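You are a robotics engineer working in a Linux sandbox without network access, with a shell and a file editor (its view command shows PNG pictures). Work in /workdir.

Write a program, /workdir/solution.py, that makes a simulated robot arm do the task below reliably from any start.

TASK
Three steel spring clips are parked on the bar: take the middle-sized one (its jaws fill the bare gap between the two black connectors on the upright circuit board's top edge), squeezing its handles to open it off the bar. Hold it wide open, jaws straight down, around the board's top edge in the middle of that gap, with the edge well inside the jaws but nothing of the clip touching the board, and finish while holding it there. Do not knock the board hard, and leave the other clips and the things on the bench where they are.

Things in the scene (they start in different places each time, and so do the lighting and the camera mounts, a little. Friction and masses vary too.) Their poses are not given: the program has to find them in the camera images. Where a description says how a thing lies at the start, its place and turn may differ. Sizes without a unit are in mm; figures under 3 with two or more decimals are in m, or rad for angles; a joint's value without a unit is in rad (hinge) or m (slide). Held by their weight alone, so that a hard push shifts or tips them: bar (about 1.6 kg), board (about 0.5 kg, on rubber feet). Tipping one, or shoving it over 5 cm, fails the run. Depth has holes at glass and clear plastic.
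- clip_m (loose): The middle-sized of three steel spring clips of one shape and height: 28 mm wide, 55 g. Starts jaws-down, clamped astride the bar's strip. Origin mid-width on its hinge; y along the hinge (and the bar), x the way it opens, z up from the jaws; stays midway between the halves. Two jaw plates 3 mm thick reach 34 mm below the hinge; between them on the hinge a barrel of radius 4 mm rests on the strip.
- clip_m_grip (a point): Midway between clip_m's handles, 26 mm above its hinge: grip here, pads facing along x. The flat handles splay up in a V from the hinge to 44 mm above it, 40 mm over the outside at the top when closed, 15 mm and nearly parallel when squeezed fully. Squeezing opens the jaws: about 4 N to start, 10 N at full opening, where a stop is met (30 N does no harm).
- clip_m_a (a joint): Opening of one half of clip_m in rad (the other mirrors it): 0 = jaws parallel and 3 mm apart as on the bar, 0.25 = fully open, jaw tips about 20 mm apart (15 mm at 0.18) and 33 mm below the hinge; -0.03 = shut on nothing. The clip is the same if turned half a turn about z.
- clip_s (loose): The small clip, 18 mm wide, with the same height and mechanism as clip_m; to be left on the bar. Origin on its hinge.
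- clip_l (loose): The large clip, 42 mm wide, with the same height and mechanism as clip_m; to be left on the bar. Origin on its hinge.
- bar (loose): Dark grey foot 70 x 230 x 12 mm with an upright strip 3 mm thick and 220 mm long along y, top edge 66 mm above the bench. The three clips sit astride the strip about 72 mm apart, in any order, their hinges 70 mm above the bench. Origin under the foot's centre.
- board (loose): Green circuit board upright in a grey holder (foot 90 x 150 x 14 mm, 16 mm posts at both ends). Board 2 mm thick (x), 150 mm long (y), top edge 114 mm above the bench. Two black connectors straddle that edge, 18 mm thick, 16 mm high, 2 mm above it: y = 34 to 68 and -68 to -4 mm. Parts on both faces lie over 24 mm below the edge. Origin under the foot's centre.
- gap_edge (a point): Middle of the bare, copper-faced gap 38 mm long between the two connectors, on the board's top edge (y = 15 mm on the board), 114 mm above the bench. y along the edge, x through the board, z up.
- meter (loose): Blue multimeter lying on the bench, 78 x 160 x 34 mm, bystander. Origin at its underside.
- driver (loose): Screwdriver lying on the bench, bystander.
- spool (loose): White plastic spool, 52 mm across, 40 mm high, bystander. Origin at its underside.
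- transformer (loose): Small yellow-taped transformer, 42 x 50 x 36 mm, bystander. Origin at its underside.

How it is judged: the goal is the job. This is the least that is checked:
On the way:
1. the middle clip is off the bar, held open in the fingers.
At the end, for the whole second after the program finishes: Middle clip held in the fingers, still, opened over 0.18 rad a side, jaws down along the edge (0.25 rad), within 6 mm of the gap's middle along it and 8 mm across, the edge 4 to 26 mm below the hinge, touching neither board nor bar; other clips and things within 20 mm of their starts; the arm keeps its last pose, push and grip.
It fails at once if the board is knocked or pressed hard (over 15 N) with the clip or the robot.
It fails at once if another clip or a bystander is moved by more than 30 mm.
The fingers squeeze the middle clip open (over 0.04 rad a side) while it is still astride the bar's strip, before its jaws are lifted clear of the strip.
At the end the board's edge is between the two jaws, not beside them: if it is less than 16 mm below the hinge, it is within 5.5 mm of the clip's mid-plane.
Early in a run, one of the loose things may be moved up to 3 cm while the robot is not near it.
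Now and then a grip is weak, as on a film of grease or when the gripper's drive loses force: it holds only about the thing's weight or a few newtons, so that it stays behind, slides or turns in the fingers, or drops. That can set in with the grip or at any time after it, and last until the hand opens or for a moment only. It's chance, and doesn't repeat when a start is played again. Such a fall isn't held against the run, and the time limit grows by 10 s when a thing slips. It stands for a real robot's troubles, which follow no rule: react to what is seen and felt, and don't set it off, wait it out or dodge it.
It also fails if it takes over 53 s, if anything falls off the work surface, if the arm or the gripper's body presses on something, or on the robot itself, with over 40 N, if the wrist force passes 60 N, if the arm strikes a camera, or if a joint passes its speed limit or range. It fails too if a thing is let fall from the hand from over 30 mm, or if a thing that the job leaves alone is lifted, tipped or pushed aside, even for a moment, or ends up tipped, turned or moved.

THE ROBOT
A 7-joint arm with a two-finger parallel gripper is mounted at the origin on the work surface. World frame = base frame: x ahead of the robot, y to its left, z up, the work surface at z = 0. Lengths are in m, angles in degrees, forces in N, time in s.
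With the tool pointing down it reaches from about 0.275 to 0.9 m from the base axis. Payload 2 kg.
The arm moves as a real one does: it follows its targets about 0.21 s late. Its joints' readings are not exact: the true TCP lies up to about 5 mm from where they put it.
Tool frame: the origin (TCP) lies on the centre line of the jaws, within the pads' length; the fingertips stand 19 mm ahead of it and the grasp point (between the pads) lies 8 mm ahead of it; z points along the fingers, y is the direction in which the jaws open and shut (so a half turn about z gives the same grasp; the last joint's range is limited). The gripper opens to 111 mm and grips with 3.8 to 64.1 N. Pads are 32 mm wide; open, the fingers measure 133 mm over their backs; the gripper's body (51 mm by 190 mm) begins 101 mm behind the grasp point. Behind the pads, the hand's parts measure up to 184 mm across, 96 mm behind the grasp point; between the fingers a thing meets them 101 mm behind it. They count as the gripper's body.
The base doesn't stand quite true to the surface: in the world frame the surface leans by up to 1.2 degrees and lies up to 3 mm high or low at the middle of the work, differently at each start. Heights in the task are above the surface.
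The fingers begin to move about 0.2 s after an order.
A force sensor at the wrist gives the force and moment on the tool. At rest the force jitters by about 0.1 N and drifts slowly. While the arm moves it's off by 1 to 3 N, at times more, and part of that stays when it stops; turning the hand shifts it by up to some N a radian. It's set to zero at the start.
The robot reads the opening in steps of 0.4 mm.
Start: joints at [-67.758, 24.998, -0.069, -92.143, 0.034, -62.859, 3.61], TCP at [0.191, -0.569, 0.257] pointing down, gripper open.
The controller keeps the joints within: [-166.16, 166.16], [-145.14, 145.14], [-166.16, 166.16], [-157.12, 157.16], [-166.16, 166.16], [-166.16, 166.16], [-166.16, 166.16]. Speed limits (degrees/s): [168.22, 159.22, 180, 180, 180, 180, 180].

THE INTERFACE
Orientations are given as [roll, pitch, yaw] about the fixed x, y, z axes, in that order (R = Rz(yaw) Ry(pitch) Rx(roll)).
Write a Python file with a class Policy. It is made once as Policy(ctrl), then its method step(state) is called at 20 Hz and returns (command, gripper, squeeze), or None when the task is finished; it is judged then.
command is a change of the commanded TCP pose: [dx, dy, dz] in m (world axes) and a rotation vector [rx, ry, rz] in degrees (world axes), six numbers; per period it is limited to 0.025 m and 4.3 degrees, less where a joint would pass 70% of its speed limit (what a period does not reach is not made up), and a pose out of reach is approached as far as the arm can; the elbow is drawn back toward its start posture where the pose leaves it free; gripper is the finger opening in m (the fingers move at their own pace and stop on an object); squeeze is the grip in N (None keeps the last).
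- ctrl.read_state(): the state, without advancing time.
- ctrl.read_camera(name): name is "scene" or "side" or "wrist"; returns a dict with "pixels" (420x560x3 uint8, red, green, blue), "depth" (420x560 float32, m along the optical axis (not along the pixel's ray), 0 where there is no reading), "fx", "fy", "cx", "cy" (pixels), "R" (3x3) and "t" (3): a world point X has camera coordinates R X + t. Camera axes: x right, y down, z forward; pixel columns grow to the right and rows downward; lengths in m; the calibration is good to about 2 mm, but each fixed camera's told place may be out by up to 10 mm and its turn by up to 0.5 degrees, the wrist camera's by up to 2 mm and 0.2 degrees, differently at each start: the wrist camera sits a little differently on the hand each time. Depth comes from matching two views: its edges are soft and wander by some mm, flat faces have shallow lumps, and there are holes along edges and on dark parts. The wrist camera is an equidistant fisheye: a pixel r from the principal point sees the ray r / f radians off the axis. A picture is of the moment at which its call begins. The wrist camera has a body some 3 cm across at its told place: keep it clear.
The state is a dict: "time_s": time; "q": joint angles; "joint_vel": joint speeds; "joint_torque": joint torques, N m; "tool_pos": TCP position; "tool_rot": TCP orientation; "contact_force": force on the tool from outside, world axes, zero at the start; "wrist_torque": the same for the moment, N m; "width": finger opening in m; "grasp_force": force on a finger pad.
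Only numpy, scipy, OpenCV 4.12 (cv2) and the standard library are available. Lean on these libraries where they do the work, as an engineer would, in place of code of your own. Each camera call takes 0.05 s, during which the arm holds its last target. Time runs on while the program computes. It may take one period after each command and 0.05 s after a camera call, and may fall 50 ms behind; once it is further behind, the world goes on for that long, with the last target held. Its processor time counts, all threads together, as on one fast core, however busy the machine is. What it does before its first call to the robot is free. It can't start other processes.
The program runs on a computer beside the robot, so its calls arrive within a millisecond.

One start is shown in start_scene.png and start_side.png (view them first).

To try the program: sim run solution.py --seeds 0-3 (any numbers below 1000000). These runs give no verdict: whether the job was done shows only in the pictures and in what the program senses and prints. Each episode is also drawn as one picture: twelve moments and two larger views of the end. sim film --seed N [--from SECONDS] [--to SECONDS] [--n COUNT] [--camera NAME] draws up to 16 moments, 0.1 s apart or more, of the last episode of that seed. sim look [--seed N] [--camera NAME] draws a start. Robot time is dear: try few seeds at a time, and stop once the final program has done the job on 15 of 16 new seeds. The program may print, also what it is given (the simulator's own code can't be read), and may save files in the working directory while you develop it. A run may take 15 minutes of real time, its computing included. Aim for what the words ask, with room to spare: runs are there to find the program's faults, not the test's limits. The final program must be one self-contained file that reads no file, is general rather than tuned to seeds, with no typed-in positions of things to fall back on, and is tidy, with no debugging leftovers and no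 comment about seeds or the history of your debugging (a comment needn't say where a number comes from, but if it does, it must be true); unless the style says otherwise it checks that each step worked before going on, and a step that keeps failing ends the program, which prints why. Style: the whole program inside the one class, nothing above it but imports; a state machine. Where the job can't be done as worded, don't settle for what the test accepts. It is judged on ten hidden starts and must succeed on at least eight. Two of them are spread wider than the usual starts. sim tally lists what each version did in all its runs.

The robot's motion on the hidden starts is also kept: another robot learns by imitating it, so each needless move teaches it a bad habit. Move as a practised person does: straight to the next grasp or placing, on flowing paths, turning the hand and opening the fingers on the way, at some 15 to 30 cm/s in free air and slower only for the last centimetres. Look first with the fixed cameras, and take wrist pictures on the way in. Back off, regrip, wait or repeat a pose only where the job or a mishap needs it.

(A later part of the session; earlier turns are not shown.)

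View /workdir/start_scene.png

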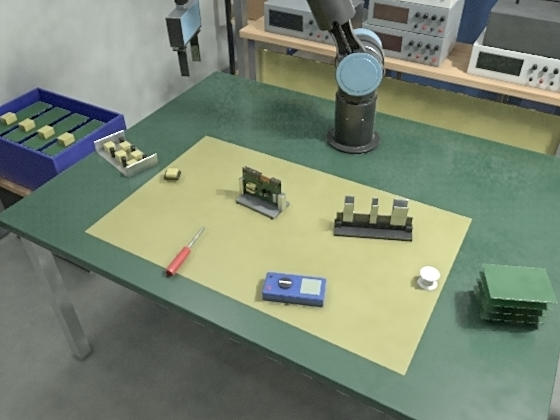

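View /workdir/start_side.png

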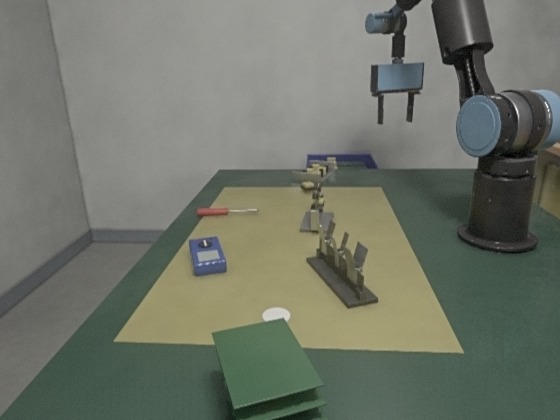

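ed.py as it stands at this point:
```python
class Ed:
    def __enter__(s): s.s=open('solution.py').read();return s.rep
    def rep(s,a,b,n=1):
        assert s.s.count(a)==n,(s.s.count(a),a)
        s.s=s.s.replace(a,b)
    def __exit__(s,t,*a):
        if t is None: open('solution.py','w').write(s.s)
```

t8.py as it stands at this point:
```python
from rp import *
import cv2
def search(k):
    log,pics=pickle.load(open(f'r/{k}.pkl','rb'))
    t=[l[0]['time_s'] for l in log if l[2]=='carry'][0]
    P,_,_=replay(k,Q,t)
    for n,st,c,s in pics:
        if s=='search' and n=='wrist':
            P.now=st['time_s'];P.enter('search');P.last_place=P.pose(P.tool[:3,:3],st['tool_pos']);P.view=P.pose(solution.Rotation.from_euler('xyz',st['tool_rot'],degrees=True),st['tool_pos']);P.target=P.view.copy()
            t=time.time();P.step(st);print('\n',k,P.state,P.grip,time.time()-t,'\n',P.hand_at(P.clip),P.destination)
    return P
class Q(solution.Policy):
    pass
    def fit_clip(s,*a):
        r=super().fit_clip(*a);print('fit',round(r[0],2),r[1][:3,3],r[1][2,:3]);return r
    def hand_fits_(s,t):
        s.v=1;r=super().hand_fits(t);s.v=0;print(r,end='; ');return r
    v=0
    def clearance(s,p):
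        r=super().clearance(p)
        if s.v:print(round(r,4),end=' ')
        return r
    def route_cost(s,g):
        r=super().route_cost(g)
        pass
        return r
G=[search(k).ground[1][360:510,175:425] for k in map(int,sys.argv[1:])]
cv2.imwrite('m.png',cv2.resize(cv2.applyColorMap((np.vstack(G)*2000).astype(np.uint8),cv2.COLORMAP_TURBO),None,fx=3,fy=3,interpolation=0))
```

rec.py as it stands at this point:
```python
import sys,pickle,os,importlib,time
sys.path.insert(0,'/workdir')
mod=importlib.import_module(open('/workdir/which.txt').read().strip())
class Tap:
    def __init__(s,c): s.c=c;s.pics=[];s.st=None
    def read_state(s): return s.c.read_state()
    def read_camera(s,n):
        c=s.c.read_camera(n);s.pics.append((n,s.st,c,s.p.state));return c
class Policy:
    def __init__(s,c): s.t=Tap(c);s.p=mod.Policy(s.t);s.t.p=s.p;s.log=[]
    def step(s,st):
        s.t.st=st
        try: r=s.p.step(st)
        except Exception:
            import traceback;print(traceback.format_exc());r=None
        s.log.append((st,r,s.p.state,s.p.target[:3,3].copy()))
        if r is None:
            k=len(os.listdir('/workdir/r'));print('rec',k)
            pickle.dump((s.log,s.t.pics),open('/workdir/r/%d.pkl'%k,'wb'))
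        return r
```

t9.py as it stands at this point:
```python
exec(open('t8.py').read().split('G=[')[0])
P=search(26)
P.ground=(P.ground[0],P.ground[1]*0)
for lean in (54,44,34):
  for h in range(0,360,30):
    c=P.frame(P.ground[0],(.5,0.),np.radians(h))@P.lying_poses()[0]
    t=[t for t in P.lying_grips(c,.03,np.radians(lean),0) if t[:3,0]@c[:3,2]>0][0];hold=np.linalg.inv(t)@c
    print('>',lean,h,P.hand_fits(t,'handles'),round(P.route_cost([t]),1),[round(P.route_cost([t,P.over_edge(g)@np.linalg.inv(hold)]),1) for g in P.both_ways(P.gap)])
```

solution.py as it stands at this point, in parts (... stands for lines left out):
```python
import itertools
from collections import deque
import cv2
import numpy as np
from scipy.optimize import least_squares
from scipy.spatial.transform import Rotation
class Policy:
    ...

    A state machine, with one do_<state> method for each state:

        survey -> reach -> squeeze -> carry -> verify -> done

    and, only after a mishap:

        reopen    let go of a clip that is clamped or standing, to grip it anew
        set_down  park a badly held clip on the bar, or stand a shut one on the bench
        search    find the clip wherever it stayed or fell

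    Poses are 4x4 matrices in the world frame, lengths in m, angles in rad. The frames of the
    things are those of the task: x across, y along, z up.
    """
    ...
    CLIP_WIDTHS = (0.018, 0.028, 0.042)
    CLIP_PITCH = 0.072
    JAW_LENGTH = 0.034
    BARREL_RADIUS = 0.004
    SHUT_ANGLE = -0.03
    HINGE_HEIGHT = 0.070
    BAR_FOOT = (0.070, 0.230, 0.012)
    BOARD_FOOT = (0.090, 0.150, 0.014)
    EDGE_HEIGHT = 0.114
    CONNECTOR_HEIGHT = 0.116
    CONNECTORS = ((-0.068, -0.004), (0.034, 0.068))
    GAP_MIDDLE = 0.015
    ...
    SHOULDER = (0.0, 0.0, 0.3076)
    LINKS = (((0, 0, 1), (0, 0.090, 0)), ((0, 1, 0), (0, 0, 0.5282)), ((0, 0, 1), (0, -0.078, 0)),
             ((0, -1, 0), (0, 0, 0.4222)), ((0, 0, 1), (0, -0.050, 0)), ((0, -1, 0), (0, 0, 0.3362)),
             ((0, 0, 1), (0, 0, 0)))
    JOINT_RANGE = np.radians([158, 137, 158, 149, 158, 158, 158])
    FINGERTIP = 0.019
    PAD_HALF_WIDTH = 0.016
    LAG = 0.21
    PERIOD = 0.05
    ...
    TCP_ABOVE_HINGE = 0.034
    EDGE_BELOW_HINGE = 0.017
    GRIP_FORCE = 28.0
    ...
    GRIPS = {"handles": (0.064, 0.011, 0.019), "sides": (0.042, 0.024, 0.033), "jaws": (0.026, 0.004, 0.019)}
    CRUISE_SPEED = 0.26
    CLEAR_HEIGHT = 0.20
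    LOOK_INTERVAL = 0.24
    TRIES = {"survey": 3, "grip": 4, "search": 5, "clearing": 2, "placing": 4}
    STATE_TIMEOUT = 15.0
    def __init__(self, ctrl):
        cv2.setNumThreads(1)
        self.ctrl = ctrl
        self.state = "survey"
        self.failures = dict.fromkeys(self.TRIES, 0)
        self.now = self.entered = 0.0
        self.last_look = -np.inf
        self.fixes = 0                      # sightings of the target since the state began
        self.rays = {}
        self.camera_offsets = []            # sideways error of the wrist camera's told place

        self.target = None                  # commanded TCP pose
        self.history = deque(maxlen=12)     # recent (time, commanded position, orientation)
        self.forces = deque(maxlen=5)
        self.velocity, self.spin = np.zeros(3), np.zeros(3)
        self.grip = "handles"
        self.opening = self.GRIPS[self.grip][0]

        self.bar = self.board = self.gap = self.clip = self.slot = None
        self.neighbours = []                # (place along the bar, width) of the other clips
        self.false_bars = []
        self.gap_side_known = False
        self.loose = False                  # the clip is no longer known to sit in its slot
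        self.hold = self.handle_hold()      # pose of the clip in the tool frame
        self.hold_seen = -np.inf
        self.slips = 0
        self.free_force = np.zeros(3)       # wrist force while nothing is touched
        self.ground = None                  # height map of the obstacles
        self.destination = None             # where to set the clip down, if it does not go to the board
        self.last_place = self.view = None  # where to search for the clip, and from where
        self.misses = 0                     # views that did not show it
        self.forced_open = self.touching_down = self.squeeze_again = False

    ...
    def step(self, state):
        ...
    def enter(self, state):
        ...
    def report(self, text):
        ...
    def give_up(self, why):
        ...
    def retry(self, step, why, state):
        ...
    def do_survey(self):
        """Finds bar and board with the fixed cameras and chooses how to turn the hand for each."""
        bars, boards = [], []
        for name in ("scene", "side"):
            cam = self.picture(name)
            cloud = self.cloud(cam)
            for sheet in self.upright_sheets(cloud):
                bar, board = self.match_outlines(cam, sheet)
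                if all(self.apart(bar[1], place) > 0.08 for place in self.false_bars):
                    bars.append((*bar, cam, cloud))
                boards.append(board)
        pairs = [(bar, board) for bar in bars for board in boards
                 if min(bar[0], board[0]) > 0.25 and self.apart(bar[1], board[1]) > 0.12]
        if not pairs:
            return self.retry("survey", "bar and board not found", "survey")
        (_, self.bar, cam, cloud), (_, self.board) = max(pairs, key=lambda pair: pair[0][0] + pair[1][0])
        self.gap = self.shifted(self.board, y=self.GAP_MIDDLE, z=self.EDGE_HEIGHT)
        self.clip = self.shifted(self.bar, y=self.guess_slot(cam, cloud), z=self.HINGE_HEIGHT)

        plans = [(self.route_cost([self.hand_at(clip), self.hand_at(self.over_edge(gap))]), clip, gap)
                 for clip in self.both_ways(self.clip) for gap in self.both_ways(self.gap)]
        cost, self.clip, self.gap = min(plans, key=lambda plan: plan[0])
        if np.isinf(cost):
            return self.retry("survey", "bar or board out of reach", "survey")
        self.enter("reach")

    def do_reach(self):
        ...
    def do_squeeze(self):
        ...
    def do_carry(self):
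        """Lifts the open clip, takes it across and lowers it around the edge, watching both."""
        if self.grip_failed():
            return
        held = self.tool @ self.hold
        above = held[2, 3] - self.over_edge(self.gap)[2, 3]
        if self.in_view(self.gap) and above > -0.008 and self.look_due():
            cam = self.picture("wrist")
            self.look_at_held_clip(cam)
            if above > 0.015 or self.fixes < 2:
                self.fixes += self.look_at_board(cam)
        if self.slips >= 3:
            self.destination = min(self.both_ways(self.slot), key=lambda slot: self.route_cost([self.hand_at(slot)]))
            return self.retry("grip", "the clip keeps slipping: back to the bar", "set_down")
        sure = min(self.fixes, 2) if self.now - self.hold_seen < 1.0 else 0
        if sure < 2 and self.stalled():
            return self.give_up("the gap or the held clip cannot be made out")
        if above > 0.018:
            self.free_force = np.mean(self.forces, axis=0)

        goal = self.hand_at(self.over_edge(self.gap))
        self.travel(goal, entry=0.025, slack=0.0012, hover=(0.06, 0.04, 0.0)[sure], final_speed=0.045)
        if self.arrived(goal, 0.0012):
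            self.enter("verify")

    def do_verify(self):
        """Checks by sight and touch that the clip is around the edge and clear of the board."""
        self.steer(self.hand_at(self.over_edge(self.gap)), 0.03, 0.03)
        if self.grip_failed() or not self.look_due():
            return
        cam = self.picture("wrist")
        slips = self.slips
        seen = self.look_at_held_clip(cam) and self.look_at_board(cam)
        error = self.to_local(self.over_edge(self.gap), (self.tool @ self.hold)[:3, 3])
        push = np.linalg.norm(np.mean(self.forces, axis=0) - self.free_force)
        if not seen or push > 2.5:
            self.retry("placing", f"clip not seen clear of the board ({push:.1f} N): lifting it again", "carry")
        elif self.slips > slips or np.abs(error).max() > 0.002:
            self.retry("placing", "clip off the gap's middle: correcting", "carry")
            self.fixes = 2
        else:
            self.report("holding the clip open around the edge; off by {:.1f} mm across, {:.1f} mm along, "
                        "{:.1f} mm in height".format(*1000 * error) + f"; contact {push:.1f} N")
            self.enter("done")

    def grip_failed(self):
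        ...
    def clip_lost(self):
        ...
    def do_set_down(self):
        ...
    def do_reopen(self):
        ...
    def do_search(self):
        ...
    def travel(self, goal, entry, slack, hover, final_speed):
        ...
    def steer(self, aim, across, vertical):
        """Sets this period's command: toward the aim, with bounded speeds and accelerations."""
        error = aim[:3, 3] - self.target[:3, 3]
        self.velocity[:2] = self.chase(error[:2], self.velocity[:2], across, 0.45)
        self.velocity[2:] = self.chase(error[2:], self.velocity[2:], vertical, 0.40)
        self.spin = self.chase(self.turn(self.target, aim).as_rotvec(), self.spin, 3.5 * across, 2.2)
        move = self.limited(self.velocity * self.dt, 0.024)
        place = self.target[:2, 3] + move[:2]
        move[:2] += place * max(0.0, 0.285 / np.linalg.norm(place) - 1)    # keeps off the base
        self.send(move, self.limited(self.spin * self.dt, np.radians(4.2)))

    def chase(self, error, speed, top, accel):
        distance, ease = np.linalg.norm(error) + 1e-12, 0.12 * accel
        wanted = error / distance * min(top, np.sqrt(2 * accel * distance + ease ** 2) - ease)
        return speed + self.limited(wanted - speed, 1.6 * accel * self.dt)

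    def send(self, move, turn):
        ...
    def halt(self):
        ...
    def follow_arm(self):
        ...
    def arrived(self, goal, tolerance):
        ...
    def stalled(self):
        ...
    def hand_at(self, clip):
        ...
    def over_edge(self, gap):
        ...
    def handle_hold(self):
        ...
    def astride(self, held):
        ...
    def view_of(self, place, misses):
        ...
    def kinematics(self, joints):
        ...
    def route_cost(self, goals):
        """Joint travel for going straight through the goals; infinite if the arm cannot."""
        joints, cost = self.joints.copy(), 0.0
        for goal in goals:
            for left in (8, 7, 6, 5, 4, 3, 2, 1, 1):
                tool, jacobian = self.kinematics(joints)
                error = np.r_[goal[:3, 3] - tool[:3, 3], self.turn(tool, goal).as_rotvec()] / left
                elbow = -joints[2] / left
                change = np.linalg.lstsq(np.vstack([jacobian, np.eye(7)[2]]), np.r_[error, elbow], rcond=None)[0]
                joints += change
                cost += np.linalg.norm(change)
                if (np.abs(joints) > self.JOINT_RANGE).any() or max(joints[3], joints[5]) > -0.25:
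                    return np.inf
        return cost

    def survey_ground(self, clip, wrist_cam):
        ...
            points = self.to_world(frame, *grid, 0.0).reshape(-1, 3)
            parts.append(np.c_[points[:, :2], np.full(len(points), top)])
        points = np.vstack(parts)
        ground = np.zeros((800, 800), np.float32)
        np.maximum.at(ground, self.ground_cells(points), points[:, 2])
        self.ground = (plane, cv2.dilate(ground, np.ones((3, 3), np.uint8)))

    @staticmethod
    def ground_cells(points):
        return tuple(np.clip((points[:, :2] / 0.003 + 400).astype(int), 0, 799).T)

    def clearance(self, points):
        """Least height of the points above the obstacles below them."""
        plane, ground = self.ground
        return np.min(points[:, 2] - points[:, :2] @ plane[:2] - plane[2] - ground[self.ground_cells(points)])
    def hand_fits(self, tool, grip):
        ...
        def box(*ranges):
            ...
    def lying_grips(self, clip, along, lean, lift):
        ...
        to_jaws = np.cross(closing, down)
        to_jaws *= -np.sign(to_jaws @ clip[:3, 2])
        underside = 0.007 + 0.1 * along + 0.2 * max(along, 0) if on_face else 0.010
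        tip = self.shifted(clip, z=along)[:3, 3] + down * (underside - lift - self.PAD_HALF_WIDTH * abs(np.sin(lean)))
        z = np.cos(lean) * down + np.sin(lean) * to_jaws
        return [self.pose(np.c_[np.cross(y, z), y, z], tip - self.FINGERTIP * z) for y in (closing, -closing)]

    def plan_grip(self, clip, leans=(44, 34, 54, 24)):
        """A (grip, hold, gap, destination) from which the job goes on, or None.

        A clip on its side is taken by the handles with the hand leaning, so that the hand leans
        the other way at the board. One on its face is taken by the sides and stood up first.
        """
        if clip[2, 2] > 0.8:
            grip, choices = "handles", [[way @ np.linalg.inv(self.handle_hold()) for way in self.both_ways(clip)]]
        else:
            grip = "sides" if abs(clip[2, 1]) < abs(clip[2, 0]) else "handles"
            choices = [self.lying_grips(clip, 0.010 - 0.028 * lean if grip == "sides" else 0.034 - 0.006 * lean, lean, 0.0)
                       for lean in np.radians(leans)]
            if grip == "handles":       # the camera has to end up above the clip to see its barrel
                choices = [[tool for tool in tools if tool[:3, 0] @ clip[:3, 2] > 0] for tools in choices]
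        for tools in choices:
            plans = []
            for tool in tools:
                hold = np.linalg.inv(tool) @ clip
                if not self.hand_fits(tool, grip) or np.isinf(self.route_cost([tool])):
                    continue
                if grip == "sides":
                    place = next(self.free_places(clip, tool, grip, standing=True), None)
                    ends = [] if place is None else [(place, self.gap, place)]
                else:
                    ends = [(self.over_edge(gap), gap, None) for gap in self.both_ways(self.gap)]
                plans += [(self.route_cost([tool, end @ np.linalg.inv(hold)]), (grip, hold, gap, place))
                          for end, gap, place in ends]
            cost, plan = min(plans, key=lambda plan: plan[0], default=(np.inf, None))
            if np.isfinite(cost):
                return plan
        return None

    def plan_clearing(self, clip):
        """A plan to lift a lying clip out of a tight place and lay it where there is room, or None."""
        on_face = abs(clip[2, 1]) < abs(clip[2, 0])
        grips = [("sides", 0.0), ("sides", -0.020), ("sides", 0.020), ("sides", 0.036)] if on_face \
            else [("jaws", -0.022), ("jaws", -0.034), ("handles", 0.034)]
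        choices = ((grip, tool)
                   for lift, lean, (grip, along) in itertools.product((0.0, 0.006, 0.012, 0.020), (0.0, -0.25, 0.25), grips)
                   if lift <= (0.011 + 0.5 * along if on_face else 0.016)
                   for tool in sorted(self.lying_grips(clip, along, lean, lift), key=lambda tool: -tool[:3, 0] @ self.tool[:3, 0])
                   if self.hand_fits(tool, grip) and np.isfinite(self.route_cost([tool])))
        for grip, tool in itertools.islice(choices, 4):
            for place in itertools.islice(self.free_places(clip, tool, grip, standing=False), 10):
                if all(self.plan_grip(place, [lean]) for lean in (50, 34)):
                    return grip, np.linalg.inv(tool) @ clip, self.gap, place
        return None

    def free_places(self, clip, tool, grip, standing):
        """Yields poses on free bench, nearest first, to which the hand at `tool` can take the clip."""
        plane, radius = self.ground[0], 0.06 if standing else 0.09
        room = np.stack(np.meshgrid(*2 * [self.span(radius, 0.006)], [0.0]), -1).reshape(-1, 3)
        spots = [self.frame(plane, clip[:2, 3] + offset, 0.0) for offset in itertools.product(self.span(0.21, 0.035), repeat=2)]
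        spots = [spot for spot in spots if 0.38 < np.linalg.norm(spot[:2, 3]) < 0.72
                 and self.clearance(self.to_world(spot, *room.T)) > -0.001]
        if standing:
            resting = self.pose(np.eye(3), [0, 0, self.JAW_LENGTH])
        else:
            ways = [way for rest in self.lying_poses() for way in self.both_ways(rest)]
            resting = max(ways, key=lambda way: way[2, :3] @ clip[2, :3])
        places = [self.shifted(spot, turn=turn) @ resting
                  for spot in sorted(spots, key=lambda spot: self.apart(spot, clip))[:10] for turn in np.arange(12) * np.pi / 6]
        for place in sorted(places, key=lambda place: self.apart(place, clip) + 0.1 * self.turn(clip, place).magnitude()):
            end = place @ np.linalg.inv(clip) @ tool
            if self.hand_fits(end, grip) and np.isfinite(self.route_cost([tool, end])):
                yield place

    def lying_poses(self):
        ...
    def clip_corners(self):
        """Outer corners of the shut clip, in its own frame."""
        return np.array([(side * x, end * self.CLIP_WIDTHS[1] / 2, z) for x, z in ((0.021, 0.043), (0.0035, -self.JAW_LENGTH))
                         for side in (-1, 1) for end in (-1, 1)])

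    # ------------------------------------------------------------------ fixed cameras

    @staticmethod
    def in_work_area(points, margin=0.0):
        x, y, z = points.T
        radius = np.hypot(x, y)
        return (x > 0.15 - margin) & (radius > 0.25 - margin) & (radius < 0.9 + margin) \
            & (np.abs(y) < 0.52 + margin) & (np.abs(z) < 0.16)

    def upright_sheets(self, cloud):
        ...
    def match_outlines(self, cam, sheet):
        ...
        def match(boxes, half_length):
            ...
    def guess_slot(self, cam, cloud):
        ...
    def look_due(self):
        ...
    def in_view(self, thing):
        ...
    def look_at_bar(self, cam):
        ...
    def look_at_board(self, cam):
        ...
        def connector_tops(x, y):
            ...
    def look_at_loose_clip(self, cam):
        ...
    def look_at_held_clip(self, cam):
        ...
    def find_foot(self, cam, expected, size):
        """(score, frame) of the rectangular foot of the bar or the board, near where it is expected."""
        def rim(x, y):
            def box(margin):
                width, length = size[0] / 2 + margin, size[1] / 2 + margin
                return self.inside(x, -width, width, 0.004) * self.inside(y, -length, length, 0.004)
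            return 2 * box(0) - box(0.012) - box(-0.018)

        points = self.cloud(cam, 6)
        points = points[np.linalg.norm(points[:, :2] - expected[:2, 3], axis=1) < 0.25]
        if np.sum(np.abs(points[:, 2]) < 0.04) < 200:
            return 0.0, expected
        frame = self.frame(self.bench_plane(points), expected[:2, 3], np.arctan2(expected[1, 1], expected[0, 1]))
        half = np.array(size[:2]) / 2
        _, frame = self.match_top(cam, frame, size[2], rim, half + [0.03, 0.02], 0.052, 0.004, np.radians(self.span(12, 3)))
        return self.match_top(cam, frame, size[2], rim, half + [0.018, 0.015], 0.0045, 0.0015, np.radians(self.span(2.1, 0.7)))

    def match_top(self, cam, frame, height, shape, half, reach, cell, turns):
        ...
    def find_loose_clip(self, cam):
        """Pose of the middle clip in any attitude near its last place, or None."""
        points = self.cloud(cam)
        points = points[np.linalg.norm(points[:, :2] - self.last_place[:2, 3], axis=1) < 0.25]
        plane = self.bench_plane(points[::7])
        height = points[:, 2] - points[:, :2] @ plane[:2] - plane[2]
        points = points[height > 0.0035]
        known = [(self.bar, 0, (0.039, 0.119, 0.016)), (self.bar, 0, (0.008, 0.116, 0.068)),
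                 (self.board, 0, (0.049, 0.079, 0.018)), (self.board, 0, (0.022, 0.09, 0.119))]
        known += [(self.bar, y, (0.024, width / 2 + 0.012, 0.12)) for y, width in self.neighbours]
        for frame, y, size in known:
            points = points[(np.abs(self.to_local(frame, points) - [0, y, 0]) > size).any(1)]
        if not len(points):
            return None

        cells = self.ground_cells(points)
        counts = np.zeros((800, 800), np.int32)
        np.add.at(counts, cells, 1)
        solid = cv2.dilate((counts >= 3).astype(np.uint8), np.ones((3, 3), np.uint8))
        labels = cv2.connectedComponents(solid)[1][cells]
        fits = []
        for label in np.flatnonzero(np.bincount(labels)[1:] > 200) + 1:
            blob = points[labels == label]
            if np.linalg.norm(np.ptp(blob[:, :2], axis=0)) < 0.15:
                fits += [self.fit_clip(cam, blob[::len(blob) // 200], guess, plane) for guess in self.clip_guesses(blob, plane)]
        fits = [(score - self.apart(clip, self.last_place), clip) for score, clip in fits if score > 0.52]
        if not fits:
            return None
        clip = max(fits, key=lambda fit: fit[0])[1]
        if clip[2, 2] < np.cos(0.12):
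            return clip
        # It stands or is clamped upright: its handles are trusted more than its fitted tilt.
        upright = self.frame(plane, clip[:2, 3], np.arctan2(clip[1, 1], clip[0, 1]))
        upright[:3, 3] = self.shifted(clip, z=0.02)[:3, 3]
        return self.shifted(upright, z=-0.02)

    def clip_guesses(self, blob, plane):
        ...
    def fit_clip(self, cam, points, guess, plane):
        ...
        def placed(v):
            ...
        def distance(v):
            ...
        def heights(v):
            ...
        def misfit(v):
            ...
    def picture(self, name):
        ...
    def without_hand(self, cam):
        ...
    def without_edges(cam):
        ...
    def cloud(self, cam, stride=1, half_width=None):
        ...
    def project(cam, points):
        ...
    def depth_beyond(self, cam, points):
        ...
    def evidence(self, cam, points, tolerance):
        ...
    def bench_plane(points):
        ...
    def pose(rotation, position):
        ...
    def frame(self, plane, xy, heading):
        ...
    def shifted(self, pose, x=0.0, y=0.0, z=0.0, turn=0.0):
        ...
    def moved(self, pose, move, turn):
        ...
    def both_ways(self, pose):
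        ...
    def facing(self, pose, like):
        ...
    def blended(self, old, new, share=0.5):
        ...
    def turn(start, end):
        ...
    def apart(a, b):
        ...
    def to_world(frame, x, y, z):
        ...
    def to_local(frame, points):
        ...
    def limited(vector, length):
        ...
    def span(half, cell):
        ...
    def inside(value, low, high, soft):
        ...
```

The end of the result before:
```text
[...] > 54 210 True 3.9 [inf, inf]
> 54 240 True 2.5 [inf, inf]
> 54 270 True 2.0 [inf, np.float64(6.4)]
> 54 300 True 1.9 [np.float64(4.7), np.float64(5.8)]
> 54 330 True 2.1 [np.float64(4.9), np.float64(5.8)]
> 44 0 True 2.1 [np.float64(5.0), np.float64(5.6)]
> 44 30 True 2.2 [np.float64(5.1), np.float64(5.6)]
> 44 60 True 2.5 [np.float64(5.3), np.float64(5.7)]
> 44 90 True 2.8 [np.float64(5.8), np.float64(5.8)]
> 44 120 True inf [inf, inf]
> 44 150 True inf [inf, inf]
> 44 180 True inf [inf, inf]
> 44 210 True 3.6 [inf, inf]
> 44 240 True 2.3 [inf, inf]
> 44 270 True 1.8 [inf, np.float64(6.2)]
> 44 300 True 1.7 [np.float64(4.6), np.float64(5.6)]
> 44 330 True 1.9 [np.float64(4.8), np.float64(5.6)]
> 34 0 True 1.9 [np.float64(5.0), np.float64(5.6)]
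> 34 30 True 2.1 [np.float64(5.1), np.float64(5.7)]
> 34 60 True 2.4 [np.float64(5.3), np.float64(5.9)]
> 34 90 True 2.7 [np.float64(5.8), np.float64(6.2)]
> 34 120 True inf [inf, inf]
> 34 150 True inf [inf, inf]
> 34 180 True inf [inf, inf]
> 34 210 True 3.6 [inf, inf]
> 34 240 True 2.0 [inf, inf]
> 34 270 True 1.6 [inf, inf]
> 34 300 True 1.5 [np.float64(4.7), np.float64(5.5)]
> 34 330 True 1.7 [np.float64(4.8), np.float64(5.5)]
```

```bash
cd /workdir; python3 - <<'E'
from ed import Ed
with Ed() as rep:
    rep('''itertools.islice(choices, 4):
            for place in itertools.islice(self.free_places(clip, tool, grip, standing=False), 10):
''','''itertools.islice(choices, 2):
            for place in self.free_places(clip, tool, grip, standing=False):
''')
    rep("plane, radius = self.ground[0], 0.06 if standing else 0.09","plane, (radius, count) = self.ground[0], (0.06, 8) if standing else (0.09, 4)")
    rep("self.apart(spot, clip))[:10]","self.apart(spot, clip))[:count]")
    rep('''            if np.linalg.norm(np.ptp(blob[:, :2], axis=0)) < 0.15:
''','''            u, v, _ = np.round(self.project(cam, blob)).astype(int)
            red, green, _ = np.median(cam["pixels"][v, u], axis=0)
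            steel = abs(red - green) < 0.25 * max(red, green)
            if steel and np.linalg.norm(np.ptp(blob[:, :2], axis=0)) < 0.15:
''')
    rep("if score > 0.52]","if score > 0.48]")
E
python3 t8.py 18 19 20 24 25 26 27| grep -E "fit 0.[4-9]|s: [cg]|reach|failed" | grep -v gripped; r(){ echo "$2" > mode.txt; sim run rec.py --seeds $1 | grep -v "^1 run"; }; r 14 "open 1.5 0.2"; r 12 "open 1.7 0.2"
```

```text
fit 0.67 [0.4965 0.0769 0.041 ] [-0.0367 -0.0098  0.9993]
11.51 s: clip found: taking it by the handles
 18 reach handles 0.5573623180389404 
fit 0.56 [ 0.618  -0.1257  0.0772] [-0.0041 -0.0401  0.9992]
 6.05 s: clip found: taking it by the handles
 19 reach handles 1.4667994976043701 
fit 0.65 [0.5433 0.0258 0.0253] [-0.8774 -0.1128  0.4663]
 6.35 s: clip found in a tight place: lifting it clear
 20 reach sides 1.7957220077514648 
fit 0.68 [0.5006 0.1326 0.0189] [-0.0003  0.9998 -0.019 ]
fit 0.45 [0.5012 0.1327 0.0216] [-0.4646  0.8797  0.1018]
 7.60 s: clip found in a tight place: lifting it clear
 24 reach jaws 2.5426926612854004 
fit 0.67 [0.5003 0.1316 0.0186] [-0.0615  0.9981  0.0075]
fit 0.47 [0.5019 0.1324 0.0221] [-0.5285  0.8392  0.1285]
 8.60 s: clip found in a tight place: lifting it clear
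 24 reach jaws 2.2116777896881104 
fit 0.67 [0.4512 0.2794 0.0238] [-0.865   0.3727  0.3359]
fit 0.74 [0.4507 0.2787 0.022 ] [-0.9106  0.2534  0.3264]
fit 0.44 [0.6291 0.4182 0.0372] [-0.9627 -0.0677 -0.2618]
 7.85 s: clip found in a tight place: lifting it clear
 25 reach sides 1.590130090713501 
fit 0.7 [0.4987 0.1278 0.0194] [ 0.0161  0.9996 -0.0231]
 7.60 s: giving up: the clip lies where the fingers cannot take it
 26 failed handles 3.239449977874756 
fit 0.6 [0.4992 0.0658 0.0193] [-0.0256  0.9996 -0.0149]
15.59 s: clip found in a tight place: lifting it clear
 26 reach jaws 1.5710983276367188 
fit 0.56 [0.5015 0.0358 0.0197] [0.0472 0.9989 0.0007]
fit 0.49 [ 0.6642 -0.1006  0.0212] [ 0.0061  0.9999 -0.0117]
fit 0.46 [ 0.6622 -0.1065  0.0212] [-0.9589 -0.0811  0.2719]
fit 0.5 [ 0.663  -0.1001  0.0213] [-0.004   0.9999  0.0119]
23.78 s: giving up: the clip lies where the fingers cannot take it
 26 failed jaws 4.7782933712005615 
fit 0.64 [0.5015 0.0348 0.0193] [-0.0634  0.998   0.0067]
fit 0.45 [0.4991 0.0375 0.0222] [-0.5673 -0.8132  0.13  ]
24.95 s: giving up: the clip lies where the fingers cannot take it
 26 failed jaws 3.363811731338501 
fit 0.76 [0.4645 0.277  0.0181] [0.9699 0.1453 0.1956]
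fit 0.83 [0.4647 0.2762 0.0151] [-0.9724 -0.0069  0.2332]
 7.85 s: clip found in a tight place: lifting it clear
 27 reach sides 1.3544392585754395 
seed 14: stopped at 36.70 s: the program stopped with an error, or used up its computing time (36.7 s, 1.0 s of it while the program computed)
  peaks (forces smoothed over 0.04 s; joint_speed as a share of its limit): {'wrist_N': 22.09, 'joint_speed': 0.56}
  printed:
    Traceback (most recent call last):
      File "/workdir/rec.py", line 19, in step
        pickle.dump((s.log,s.t.pics),open('/workdir/r/%d.pkl'%k,'wb'))
        ~~~~~~~~~~~^^^^^^^^^^^^^^^^^^^^^^^^^^^^^^^^^^^^^^^^^^^^^^^^^^^
    OSError: [Errno 27] File too large
     4.15 s: clip gripped
    inject open 5.65
     6.40 s: the clip has left the fingers
     7.60 s: clip found in a tight place: lifting it clear
    10.62 s: clip gripped
    18.38 s: clip found in a tight place: lifting it clear
    21.37 s: clip gripped
    25.42 s: clip found: taking it by the handles
    31.50 s: clip gripped
    36.65 s: holding the clip open around the edge; off by 1.2 mm across, -0.7 mm along, -0.8 mm in height; contact 0.7 N
    rec 28
seed 14 drawn, picture: /workdir/pics/film_38_14.png
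seed 12: stopped at 34.29 s: the program stopped with an error, or used up its computing time (34.29 s, 0.64 s of it while the program computed)
  peaks (forces smoothed over 0.04 s; joint_speed as a share of its limit): {'wrist_N': 15.66, 'joint_speed': 0.44}
  printed:
    Traceback (most recent call last):
      File "/workdir/rec.py", line 19, in step
        pickle.dump((s.log,s.t.pics),open('/workdir/r/%d.pkl'%k,'wb'))
        ~~~~~~~~~~~^^^^^^^^^^^^^^^^^^^^^^^^^^^^^^^^^^^^^^^^^^^^^^^^^^^
    OSError: [Errno 27] File too large
     4.40 s: clip gripped
    inject open 6.15
     6.95 s: the clip has left the fingers
     7.85 s: clip found in a tight place: lifting it clear
    10.84 s: clip gripped
    16.44 s: clip found: taking it by the sides
    19.51 s: clip gripped
    26.16 s: clip found: taking it by the handles
    30.14 s: clip gripped
    34.24 s: holding the clip open around the edge; off by 0.7 mm across, 0.0 mm along, -0.3 mm in height; contact 0.1 N
    rec 29
seed 12 drawn, picture: /workdir/pics/film_39_12.png
```

```bash
cd /workdir; cat > t9.py <<'E'
exec(open('t8.py').read().split('G=[')[0])
class Q(solution.Policy):
    d=0
    def plan_grip(s,c,*a):
        s.o=[];r=super().plan_grip(c,*a);print('pg',c[:2,3],np.degrees(np.arctan2(c[1,2],c[0,2])).round(),a,bool(r),*s.o);s.o=[];return r
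    o=[]
    def clearance(s,p):
        r=super().clearance(p);s.o.append('%.3f'%r);return r
    def route_cost(s,g):
        r=super().route_cost(g);s.o.append('c%.1f'%r);return r
    def free_places(s,c,t,g,standing):
        if not standing: print('fp',g,t[:3,3],np.degrees(s.joints).round())
        return super().free_places(c,t,g,standing)
search(26)
E
python3 t9.py | cut -c1-150 | grep -E "^pg|^fp|s: " | head -90
```

View /workdir/pics/film_38_14.png

View /workdir/pics/film_39_12.png

```text
 4.15 s: clip gripped
pg [0.4987 0.1278] 105.0 () False -0.112 -0.112 -0.108 -0.112
fp jaws [0.5045 0.1066 0.0289] [  22.   21.    0. -108.   -0.  -51.   98.]
pg [0.4985 0.0578] 90.0 ([50],) False -0.010
pg [0.4985 0.0578] 120.0 ([50],) False 0.004 -0.056
pg [0.5335 0.0578] 90.0 ([50],) False -0.046
pg [0.5335 0.0578] 120.0 ([50],) False -0.046
pg [0.4635 0.0578] 90.0 ([50],) False -0.046
pg [0.4635 0.0578] 120.0 ([50],) False 0.004 -0.049
pg [0.5685 0.0578] 90.0 ([50],) False -0.042
pg [0.5685 0.0578] 120.0 ([50],) False 0.004 -0.064
pg [0.4985 0.0578] 60.0 ([50],) False -0.047
pg [0.4985 0.0578] 150.0 ([50],) False 0.004 0.046 cinf
pg [0.5335 0.0578] 60.0 ([50],) False 0.004 -0.056
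pg [0.5335 0.0578] 150.0 ([50],) False 0.004 -0.022
pg [0.4635 0.0578] 60.0 ([50],) False -0.042
pg [0.4635 0.0578] 150.0 ([50],) False 0.004 0.046 cinf
pg [0.5685 0.0578] 60.0 ([50],) False 0.004 -0.007
pg [0.5685 0.0578] 150.0 ([50],) False 0.004 -0.055
pg [0.4985 0.0578] -180.0 ([50],) False 0.004 0.046 cinf
pg [0.5335 0.0578] -180.0 ([50],) False 0.004 0.046 cinf
pg [0.4635 0.0578] -180.0 ([50],) False 0.004 0.046 cinf
pg [0.5685 0.0578] -180.0 ([50],) False 0.004 0.046 cinf
pg [0.4985 0.0578] -150.0 ([50],) False 0.004 0.046 c4.1 cinf cinf
pg [0.5335 0.0578] -150.0 ([50],) False 0.004 0.046 c3.9 cinf cinf
pg [0.4635 0.0578] -150.0 ([50],) False 0.004 0.046 cinf
pg [0.5685 0.0578] -150.0 ([50],) False 0.004 0.046 c3.7 cinf cinf
pg [0.4985 0.0578] -120.0 ([50],) False 0.004 0.045 c2.6 cinf cinf
pg [0.5335 0.0578] -120.0 ([50],) False 0.004 0.045 c2.5 cinf cinf
pg [0.4635 0.0578] -120.0 ([50],) False 0.004 0.045 c2.8 cinf cinf
pg [0.5685 0.0578] -120.0 ([50],) False 0.004 0.045 c2.4 cinf cinf
pg [0.4985 0.0578] -90.0 ([50],) True 0.004 0.035 c2.0 cinf c6.3
pg [0.4985 0.0578] -90.0 ([34],) False 0.004 0.084 c1.7 cinf cinf
pg [0.5335 0.0578] -90.0 ([50],) False 0.004 -0.071
pg [0.4635 0.0578] -90.0 ([50],) True 0.004 0.035 c2.1 cinf c6.5
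pg [0.4635 0.0578] -90.0 ([34],) False 0.004 0.084 c1.7 cinf cinf
pg [0.5685 0.0578] -90.0 ([50],) False 0.004 -0.071
fp jaws [0.5076 0.095  0.0292] [  22.   21.    0. -108.   -0.  -51.   98.]
pg [0.4985 0.0578] 90.0 ([50],) False -0.010
pg [0.4985 0.0578] 120.0 ([50],) False 0.004 -0.056
pg [0.5335 0.0578] 90.0 ([50],) False -0.046
pg [0.5335 0.0578] 120.0 ([50],) False -0.046
pg [0.4635 0.0578] 90.0 ([50],) False -0.046
pg [0.4635 0.0578] 120.0 ([50],) False 0.004 -0.049
pg [0.5685 0.0578] 90.0 ([50],) False -0.042
pg [0.5685 0.0578] 120.0 ([50],) False 0.004 -0.064
pg [0.4985 0.0578] 60.0 ([50],) False -0.047
pg [0.4985 0.0578] 150.0 ([50],) False 0.004 0.046 cinf
pg [0.5335 0.0578] 60.0 ([50],) False 0.004 -0.056
pg [0.5335 0.0578] 150.0 ([50],) False 0.004 -0.022
pg [0.4635 0.0578] 60.0 ([50],) False -0.042
pg [0.4635 0.0578] 150.0 ([50],) False 0.004 0.046 cinf
pg [0.5685 0.0578] 60.0 ([50],) False 0.004 -0.007
pg [0.5685 0.0578] 150.0 ([50],) False 0.004 -0.055
pg [0.4985 0.0578] -180.0 ([50],) False 0.004 0.046 cinf
pg [0.5335 0.0578] -180.0 ([50],) False 0.004 0.046 cinf
pg [0.4635 0.0578] -180.0 ([50],) False 0.004 0.046 cinf
pg [0.5685 0.0578] 30.0 ([50],) False 0.004 0.004
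pg [0.5685 0.0578] -180.0 ([50],) False 0.004 0.046 cinf
pg [0.5335 0.0578] -150.0 ([50],) False 0.004 0.046 c3.9 cinf cinf
pg [0.4635 0.0578] -150.0 ([50],) False 0.004 0.046 cinf
pg [0.5685 0.0578] -150.0 ([50],) False 0.004 0.046 c3.7 cinf cinf
pg [0.4985 0.0578] -120.0 ([50],) False 0.004 0.045 c2.6 cinf cinf
pg [0.5335 0.0578] -120.0 ([50],) False 0.004 0.045 c2.5 cinf cinf
pg [0.4635 0.0578] -120.0 ([50],) False 0.004 0.045 c2.8 cinf cinf
pg [0.5685 0.0578] -120.0 ([50],) False 0.004 0.045 c2.4 cinf cinf
pg [0.4985 0.0578] -90.0 ([50],) True 0.004 0.035 c2.0 cinf c6.3
pg [0.4985 0.0578] -90.0 ([34],) False 0.004 0.084 c1.7 cinf cinf
pg [0.5335 0.0578] -90.0 ([50],) False 0.004 -0.071
pg [0.4635 0.0578] -90.0 ([50],) True 0.004 0.035 c2.1 cinf c6.5
pg [0.4635 0.0578] -90.0 ([34],) False 0.004 0.084 c1.7 cinf cinf
pg [0.5685 0.0578] -90.0 ([50],) False 0.004 -0.071
 7.60 s: giving up: the clip lies where the fingers cannot take it
pg [0.4992 0.0658] 90.0 () False -0.007 0.004 -0.031 -0.023 0.004 -0.011
fp jaws [0.4989 0.0438 0.0286] [  18.   21.   -6. -108.    3.  -51.  101.]
pg [0.499  0.0658] 90.0 ([50],) False -0.020
pg [0.534  0.0658] 90.0 ([50],) False -0.051
pg [0.499  0.0308] 90.0 ([50],) False 0.004 -0.072
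pg [0.464  0.0658] 90.0 ([50],) False -0.051
pg [0.499  0.0658] 60.0 ([50],) False -0.061
pg [0.499  0.0658] 120.0 ([50],) False 0.004 -0.055
pg [0.534  0.0658] 60.0 ([50],) False 0.004 -0.056
pg [0.499  0.0308] 60.0 ([50],) False 0.004 -0.056
pg [0.464  0.0658] 60.0 ([50],) False -0.042
pg [0.534  0.0658] 120.0 ([50],) False -0.055
pg [0.499  0.0308] 120.0 ([50],) False 0.004 -0.055
pg [0.464  0.0658] 120.0 ([50],) False 0.004 -0.055
pg [0.499  0.0658] 150.0 ([50],) False 0.004 0.046 cinf
pg [0.499  0.0308] 30.0 ([50],) True 0.004 0.006 c2.5 c5.4 c5.8
pg [0.499  0.0308] 30.0 ([34],) True 0.004 0.059 c2.2 c5.2 c5.8
```

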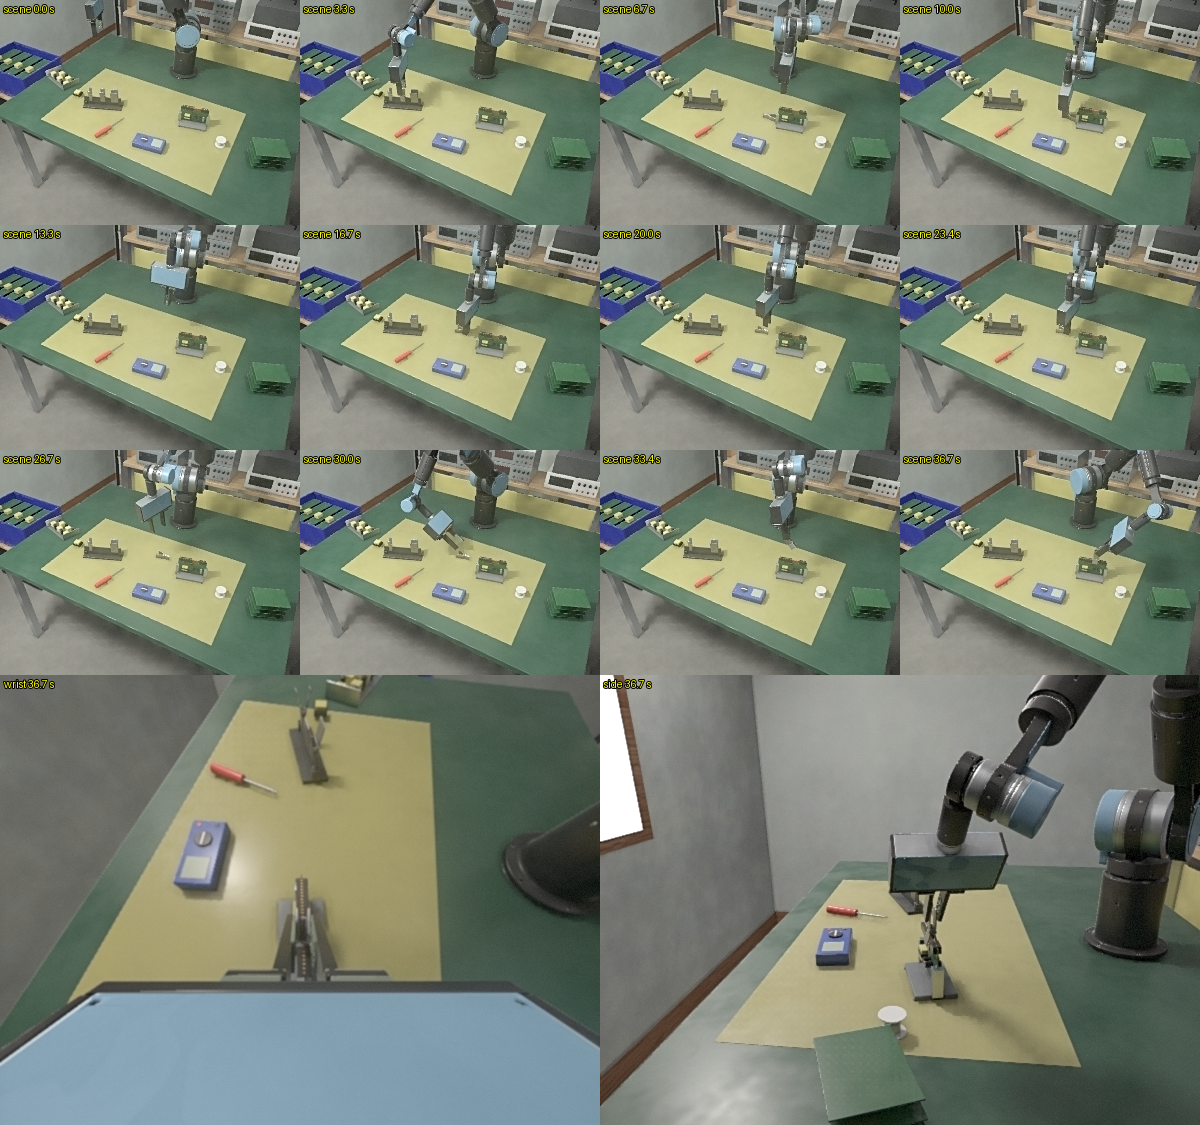

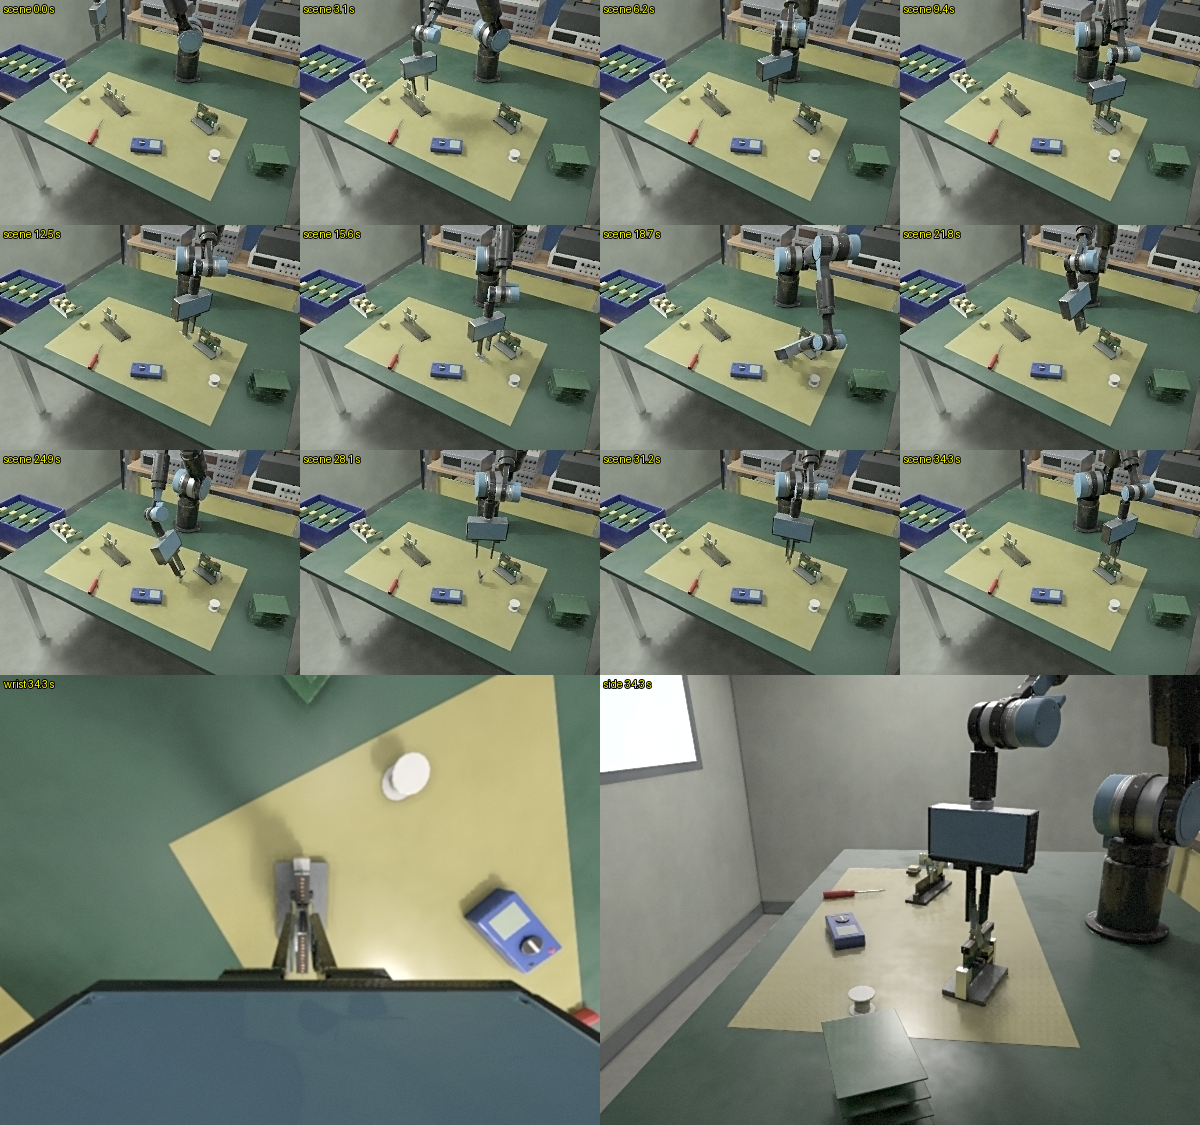

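```bash
cd /workdir; rm r/28.pkl r/29.pkl; touch r/28.pkl r/29.pkl; python3 - <<'E'
from ed import Ed
with Ed() as rep:
    rep('''        plane, (radius, count) = self.ground[0], (0.06, 8) if standing else (0.09, 4)
''','''        plane = self.ground[0]
        radius, pitch = (0.06, 0.035) if standing else (0.09, 0.08)
''')
    rep("self.span(0.21, 0.035)","self.span(0.24, pitch)")
    rep("self.apart(spot, clip))[:count]","self.apart(spot, clip))[:7]")
    rep("def plan_grip(self, clip, leans=(44, 34, 54, 24)):","def plan_grip(self, clip, leans=(44, 34, 54, 24), before=()):")
    rep("np.isinf(self.route_cost([tool])):\n                    continue","np.isinf(self.route_cost([*before, tool])):\n                    continue")
    rep("self.route_cost([tool, end @ np.linalg.inv(hold)])","self.route_cost([*before, tool, end @ np.linalg.inv(hold)])")
    rep('''                if all(self.plan_grip(place, [lean]) for lean in (50, 34)):
                    return grip, np.linalg.inv(tool) @ clip, self.gap, place
''','''                hold = np.linalg.inv(tool) @ clip
                if all(self.plan_grip(place, [lean], [tool, place @ np.linalg.inv(hold)]) for lean in (48, 34)):
                    return grip, hold, self.gap, place
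''')
    rep('''                elbow = -joints[2] / left
''','''                error[:2] += self.off_base(tool[:2, 3] + error[:2])
                elbow = -joints[2] / left
''')
    rep('''        place = self.target[:2, 3] + move[:2]
        move[:2] += place * max(0.0, 0.285 / np.linalg.norm(place) - 1)    # keeps off the base
''','''        move[:2] += self.off_base(self.target[:2, 3] + move[:2])
''')
    rep('''    def chase(self,''','''    @staticmethod
    def off_base(xy):
        """The outward step that keeps a path out of the circle the hand cannot reach."""
        return xy * max(0.0, 0.29 / np.linalg.norm(xy) - 1)

    def chase(self,''')
    # survey split
    rep('''        bars, boards = [], []
        for name in ("scene", "side"):
            cam = self.picture(name)
            cloud = self.cloud(cam)
            for sheet in self.upright_sheets(cloud):
                bar, board = self.match_outlines(cam, sheet)
                if all(self.apart(bar[1], place) > 0.08 for place in self.false_bars):
                    bars.append((*bar, cam, cloud))
                boards.append(board)
        pairs = [(bar, board) for bar in bars for board in boards
                 if min(bar[0], board[0]) > 0.25 and self.apart(bar[1], board[1]) > 0.12]
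''','''        bars, boards = self.look_around()
        bars = [bar for bar in bars if sum(self.apart(bar[1], miss) < 0.08 for miss in self.false_bars) < 2]
        pairs = [(bar, board) for bar in bars for board in boards if self.apart(bar[1], board[1]) > 0.12]
''')
    rep('''    @staticmethod
    def in_work_area(''','''    def look_around(self):
        """Candidates for the bar, (score, frame, picture, cloud), and for the board, (score, frame)."""
        bars, boards = [], []
        for name in ("scene", "side"):
            cam = self.picture(name)
            cloud = self.cloud(cam)
            for sheet in self.upright_sheets(cloud):
                bar, board = self.match_outlines(cam, sheet)
                bars.append((*bar, cam, cloud))
                boards.append(board)
        return [bar for bar in bars if bar[0] > 0.25], [board for board in boards if board[0] > 0.25]

    @staticmethod
    def in_work_area(''')
    rep('''            return self.give_up("the gap or the held clip cannot be made out")
''','''            return self.retry("survey", "the gap or the held clip cannot be made out", "refind")
''')
    rep('''hover=(0.06, 0.04, 0.0)[sure], final_speed=0.045)''','''hover=hover, final_speed=0.045)''')
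    rep('''        goal = self.hand_at(self.over_edge(self.gap))
        self.travel(''','''        goal = self.hand_at(self.over_edge(self.gap))
        hover = (0.06 + 0.02 * self.failures["survey"], 0.04, 0.0)[sure]
        self.travel(''')
    rep('''    def do_verify(self):''','''    def do_refind(self):
        """Finds the board anew with the fixed cameras, the clip hanging above it."""
        boards = [board for board in self.look_around()[1] if self.apart(board[1], self.bar) > 0.12]
        if boards:
            self.board = max(boards, key=lambda board: board[0])[1]
            self.gap = self.facing(self.shifted(self.board, y=self.GAP_MIDDLE, z=self.EDGE_HEIGHT), self.gap)
            self.gap_side_known = False
        self.enter("carry")

    def do_verify(self):''')
    rep('''        reopen    let go''','''        refind    look for the board again with the fixed cameras
        reopen    let go''')
    rep('''        self.steer(self.hand_at(self.over_edge(self.gap)), 0.03, 0.03)
        if self.grip_failed() or not self.look_due():
''','''        if self.grip_failed() or self.now - self.entered < self.LAG:
''')
    rep("half + [0.03, 0.02], 0.052, 0.004","half + [0.03, 0.02], 0.06, 0.004")
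    rep('''        self.false_bars = []
''','''        self.false_bars = []                # places where the wrist camera found no bar
''')
E
python3 - <<'E'
s=open('rec.py').read()
s=s.replace("pickle.dump((s.log,s.t.pics)","P=s.t.pics;P=P if len(P)<30 else [p for i,p in enumerate(P) if i<3 or p[3] in('search','verify') or i>len(P)-8]\n            pickle.dump((s.log,P)")
open('rec.py','w').write(s)
s=open('inj.py').read()
s=s.replace("        c,w,f=r;","""        if MODE[0]=='skew':
            if s.state=='reach' and s.t_f is None:
                s.t_f=0;s.hold=s.hold@s.pose(solution.Rotation.from_euler('x',float(MODE[1]),degrees=True),[0,.004,-.009])
            if s.state=='carry': print('true hold',s.hold[:3,3]);s.hold=s.handle_hold();s.over=True
            return r
        if MODE[0]=='slips':
            if s.state=='carry' and s.fixes==2: s.slips=3;s.over=True
            return r
        if MODE[0]=='atboard':
            if s.t_f is None and s.state!='verify': return r
            s.t_f=s.now
            if s.state=='verify': s.entered=s.now
            if r[1]>st['width']+.003 and st['width']>.044: s.over=True;return r
            return r[0],r[1],3.8
        c,w,f=r;""")
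open('inj.py','w').write(s)
E
python3 t8.py 20 24 25 26 27| grep -E "s: [cg]|reach|failed" | grep -v gripped; r(){ echo "$2" > mode.txt; sim run rec.py --seeds $1 | grep -v "^1 run"; }; r 21 "blip 1.2"; r 22 atboard; r 23 "skew 15"; r 24 slips
```

```text
 6.35 s: clip found in a tight place: lifting it clear
 20 reach sides 2.1941745281219482 
 7.60 s: clip found in a tight place: lifting it clear
 24 reach jaws 1.9312145709991455 
 8.60 s: clip found in a tight place: lifting it clear
 24 reach jaws 1.708847999572754 
 7.85 s: clip found in a tight place: lifting it clear
 25 reach sides 2.4346730709075928 
 7.60 s: clip found in a tight place: lifting it clear
 26 reach jaws 1.532282829284668 
15.59 s: clip found in a tight place: lifting it clear
 26 reach jaws 1.7788937091827393 
23.78 s: giving up: the clearing keeps failing (clip found in a tight place: lifting it clear)
 26 failed jaws 3.157665967941284 
24.95 s: giving up: the clearing keeps failing (clip found in a tight place: lifting it clear)
 26 failed jaws 2.571789503097534 
 7.85 s: clip found in a tight place: lifting it clear
 27 reach sides 2.820429563522339 
seed 21: ran (11.7 s)
  peaks (forces smoothed over 0.04 s; joint_speed as a share of its limit): {'wrist_N': 14.23, 'joint_speed': 0.17}
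  printed:
     5.15 s: clip gripped
    inject blip 6.4
     6.45 s: the grip gave way: standing the clip on the bench
     6.95 s: the grip holds again
    10.35 s: holding the clip open around the edge; off by 0.2 mm across, 0.4 mm along, -0.1 mm in height; contact 0.4 N
    rec 30
seed 21 drawn, picture: /workdir/pics/film_40_21.png
seed 22: ran (17.0 s, 0.1 s of it while the program computed)
  peaks (forces smoothed over 0.04 s; joint_speed as a share of its limit): {'wrist_N': 15.69, 'joint_speed': 0.19}
  printed:
     4.30 s: clip gripped
     8.95 s: the grip gave way and the clip has clamped on
    10.45 s: clip not in view
    11.50 s: clip found: taking it by the handles
    14.10 s: clip gripped
    15.65 s: holding the clip open around the edge; off by -0.0 mm across, 0.3 mm along, -0.7 mm in height; contact 0.1 N
    rec 31
seed 22 drawn, picture: /workdir/pics/film_41_22.png
seed 23: ran (10.75 s)
  peaks (forces smoothed over 0.04 s; joint_speed as a share of its limit): {'wrist_N': 14.46, 'joint_speed': 0.29}
  printed:
     5.50 s: clip gripped
    true hold [0.004 0.    0.043]
     9.40 s: holding the clip open around the edge; off by 0.7 mm across, 0.3 mm along, -0.3 mm in height; contact 0.1 N
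    rec 32
seed 23 drawn, picture: /workdir/pics/film_42_23.png
seed 24: ran (22.5 s)
  peaks (forces smoothed over 0.04 s; joint_speed as a share of its limit): {'wrist_N': 16.24, 'joint_speed': 0.36}
  printed:
     4.50 s: clip gripped
     7.05 s: the clip keeps slipping: back to the bar
    14.90 s: clip found: taking it by the handles
    17.15 s: clip gripped
    21.15 s: holding the clip open around the edge; off by 1.0 mm across, -0.1 mm along, -1.3 mm in height; contact 0.2 N
    rec 33
seed 24 drawn, picture: /workdir/pics/film_43_24.png
```

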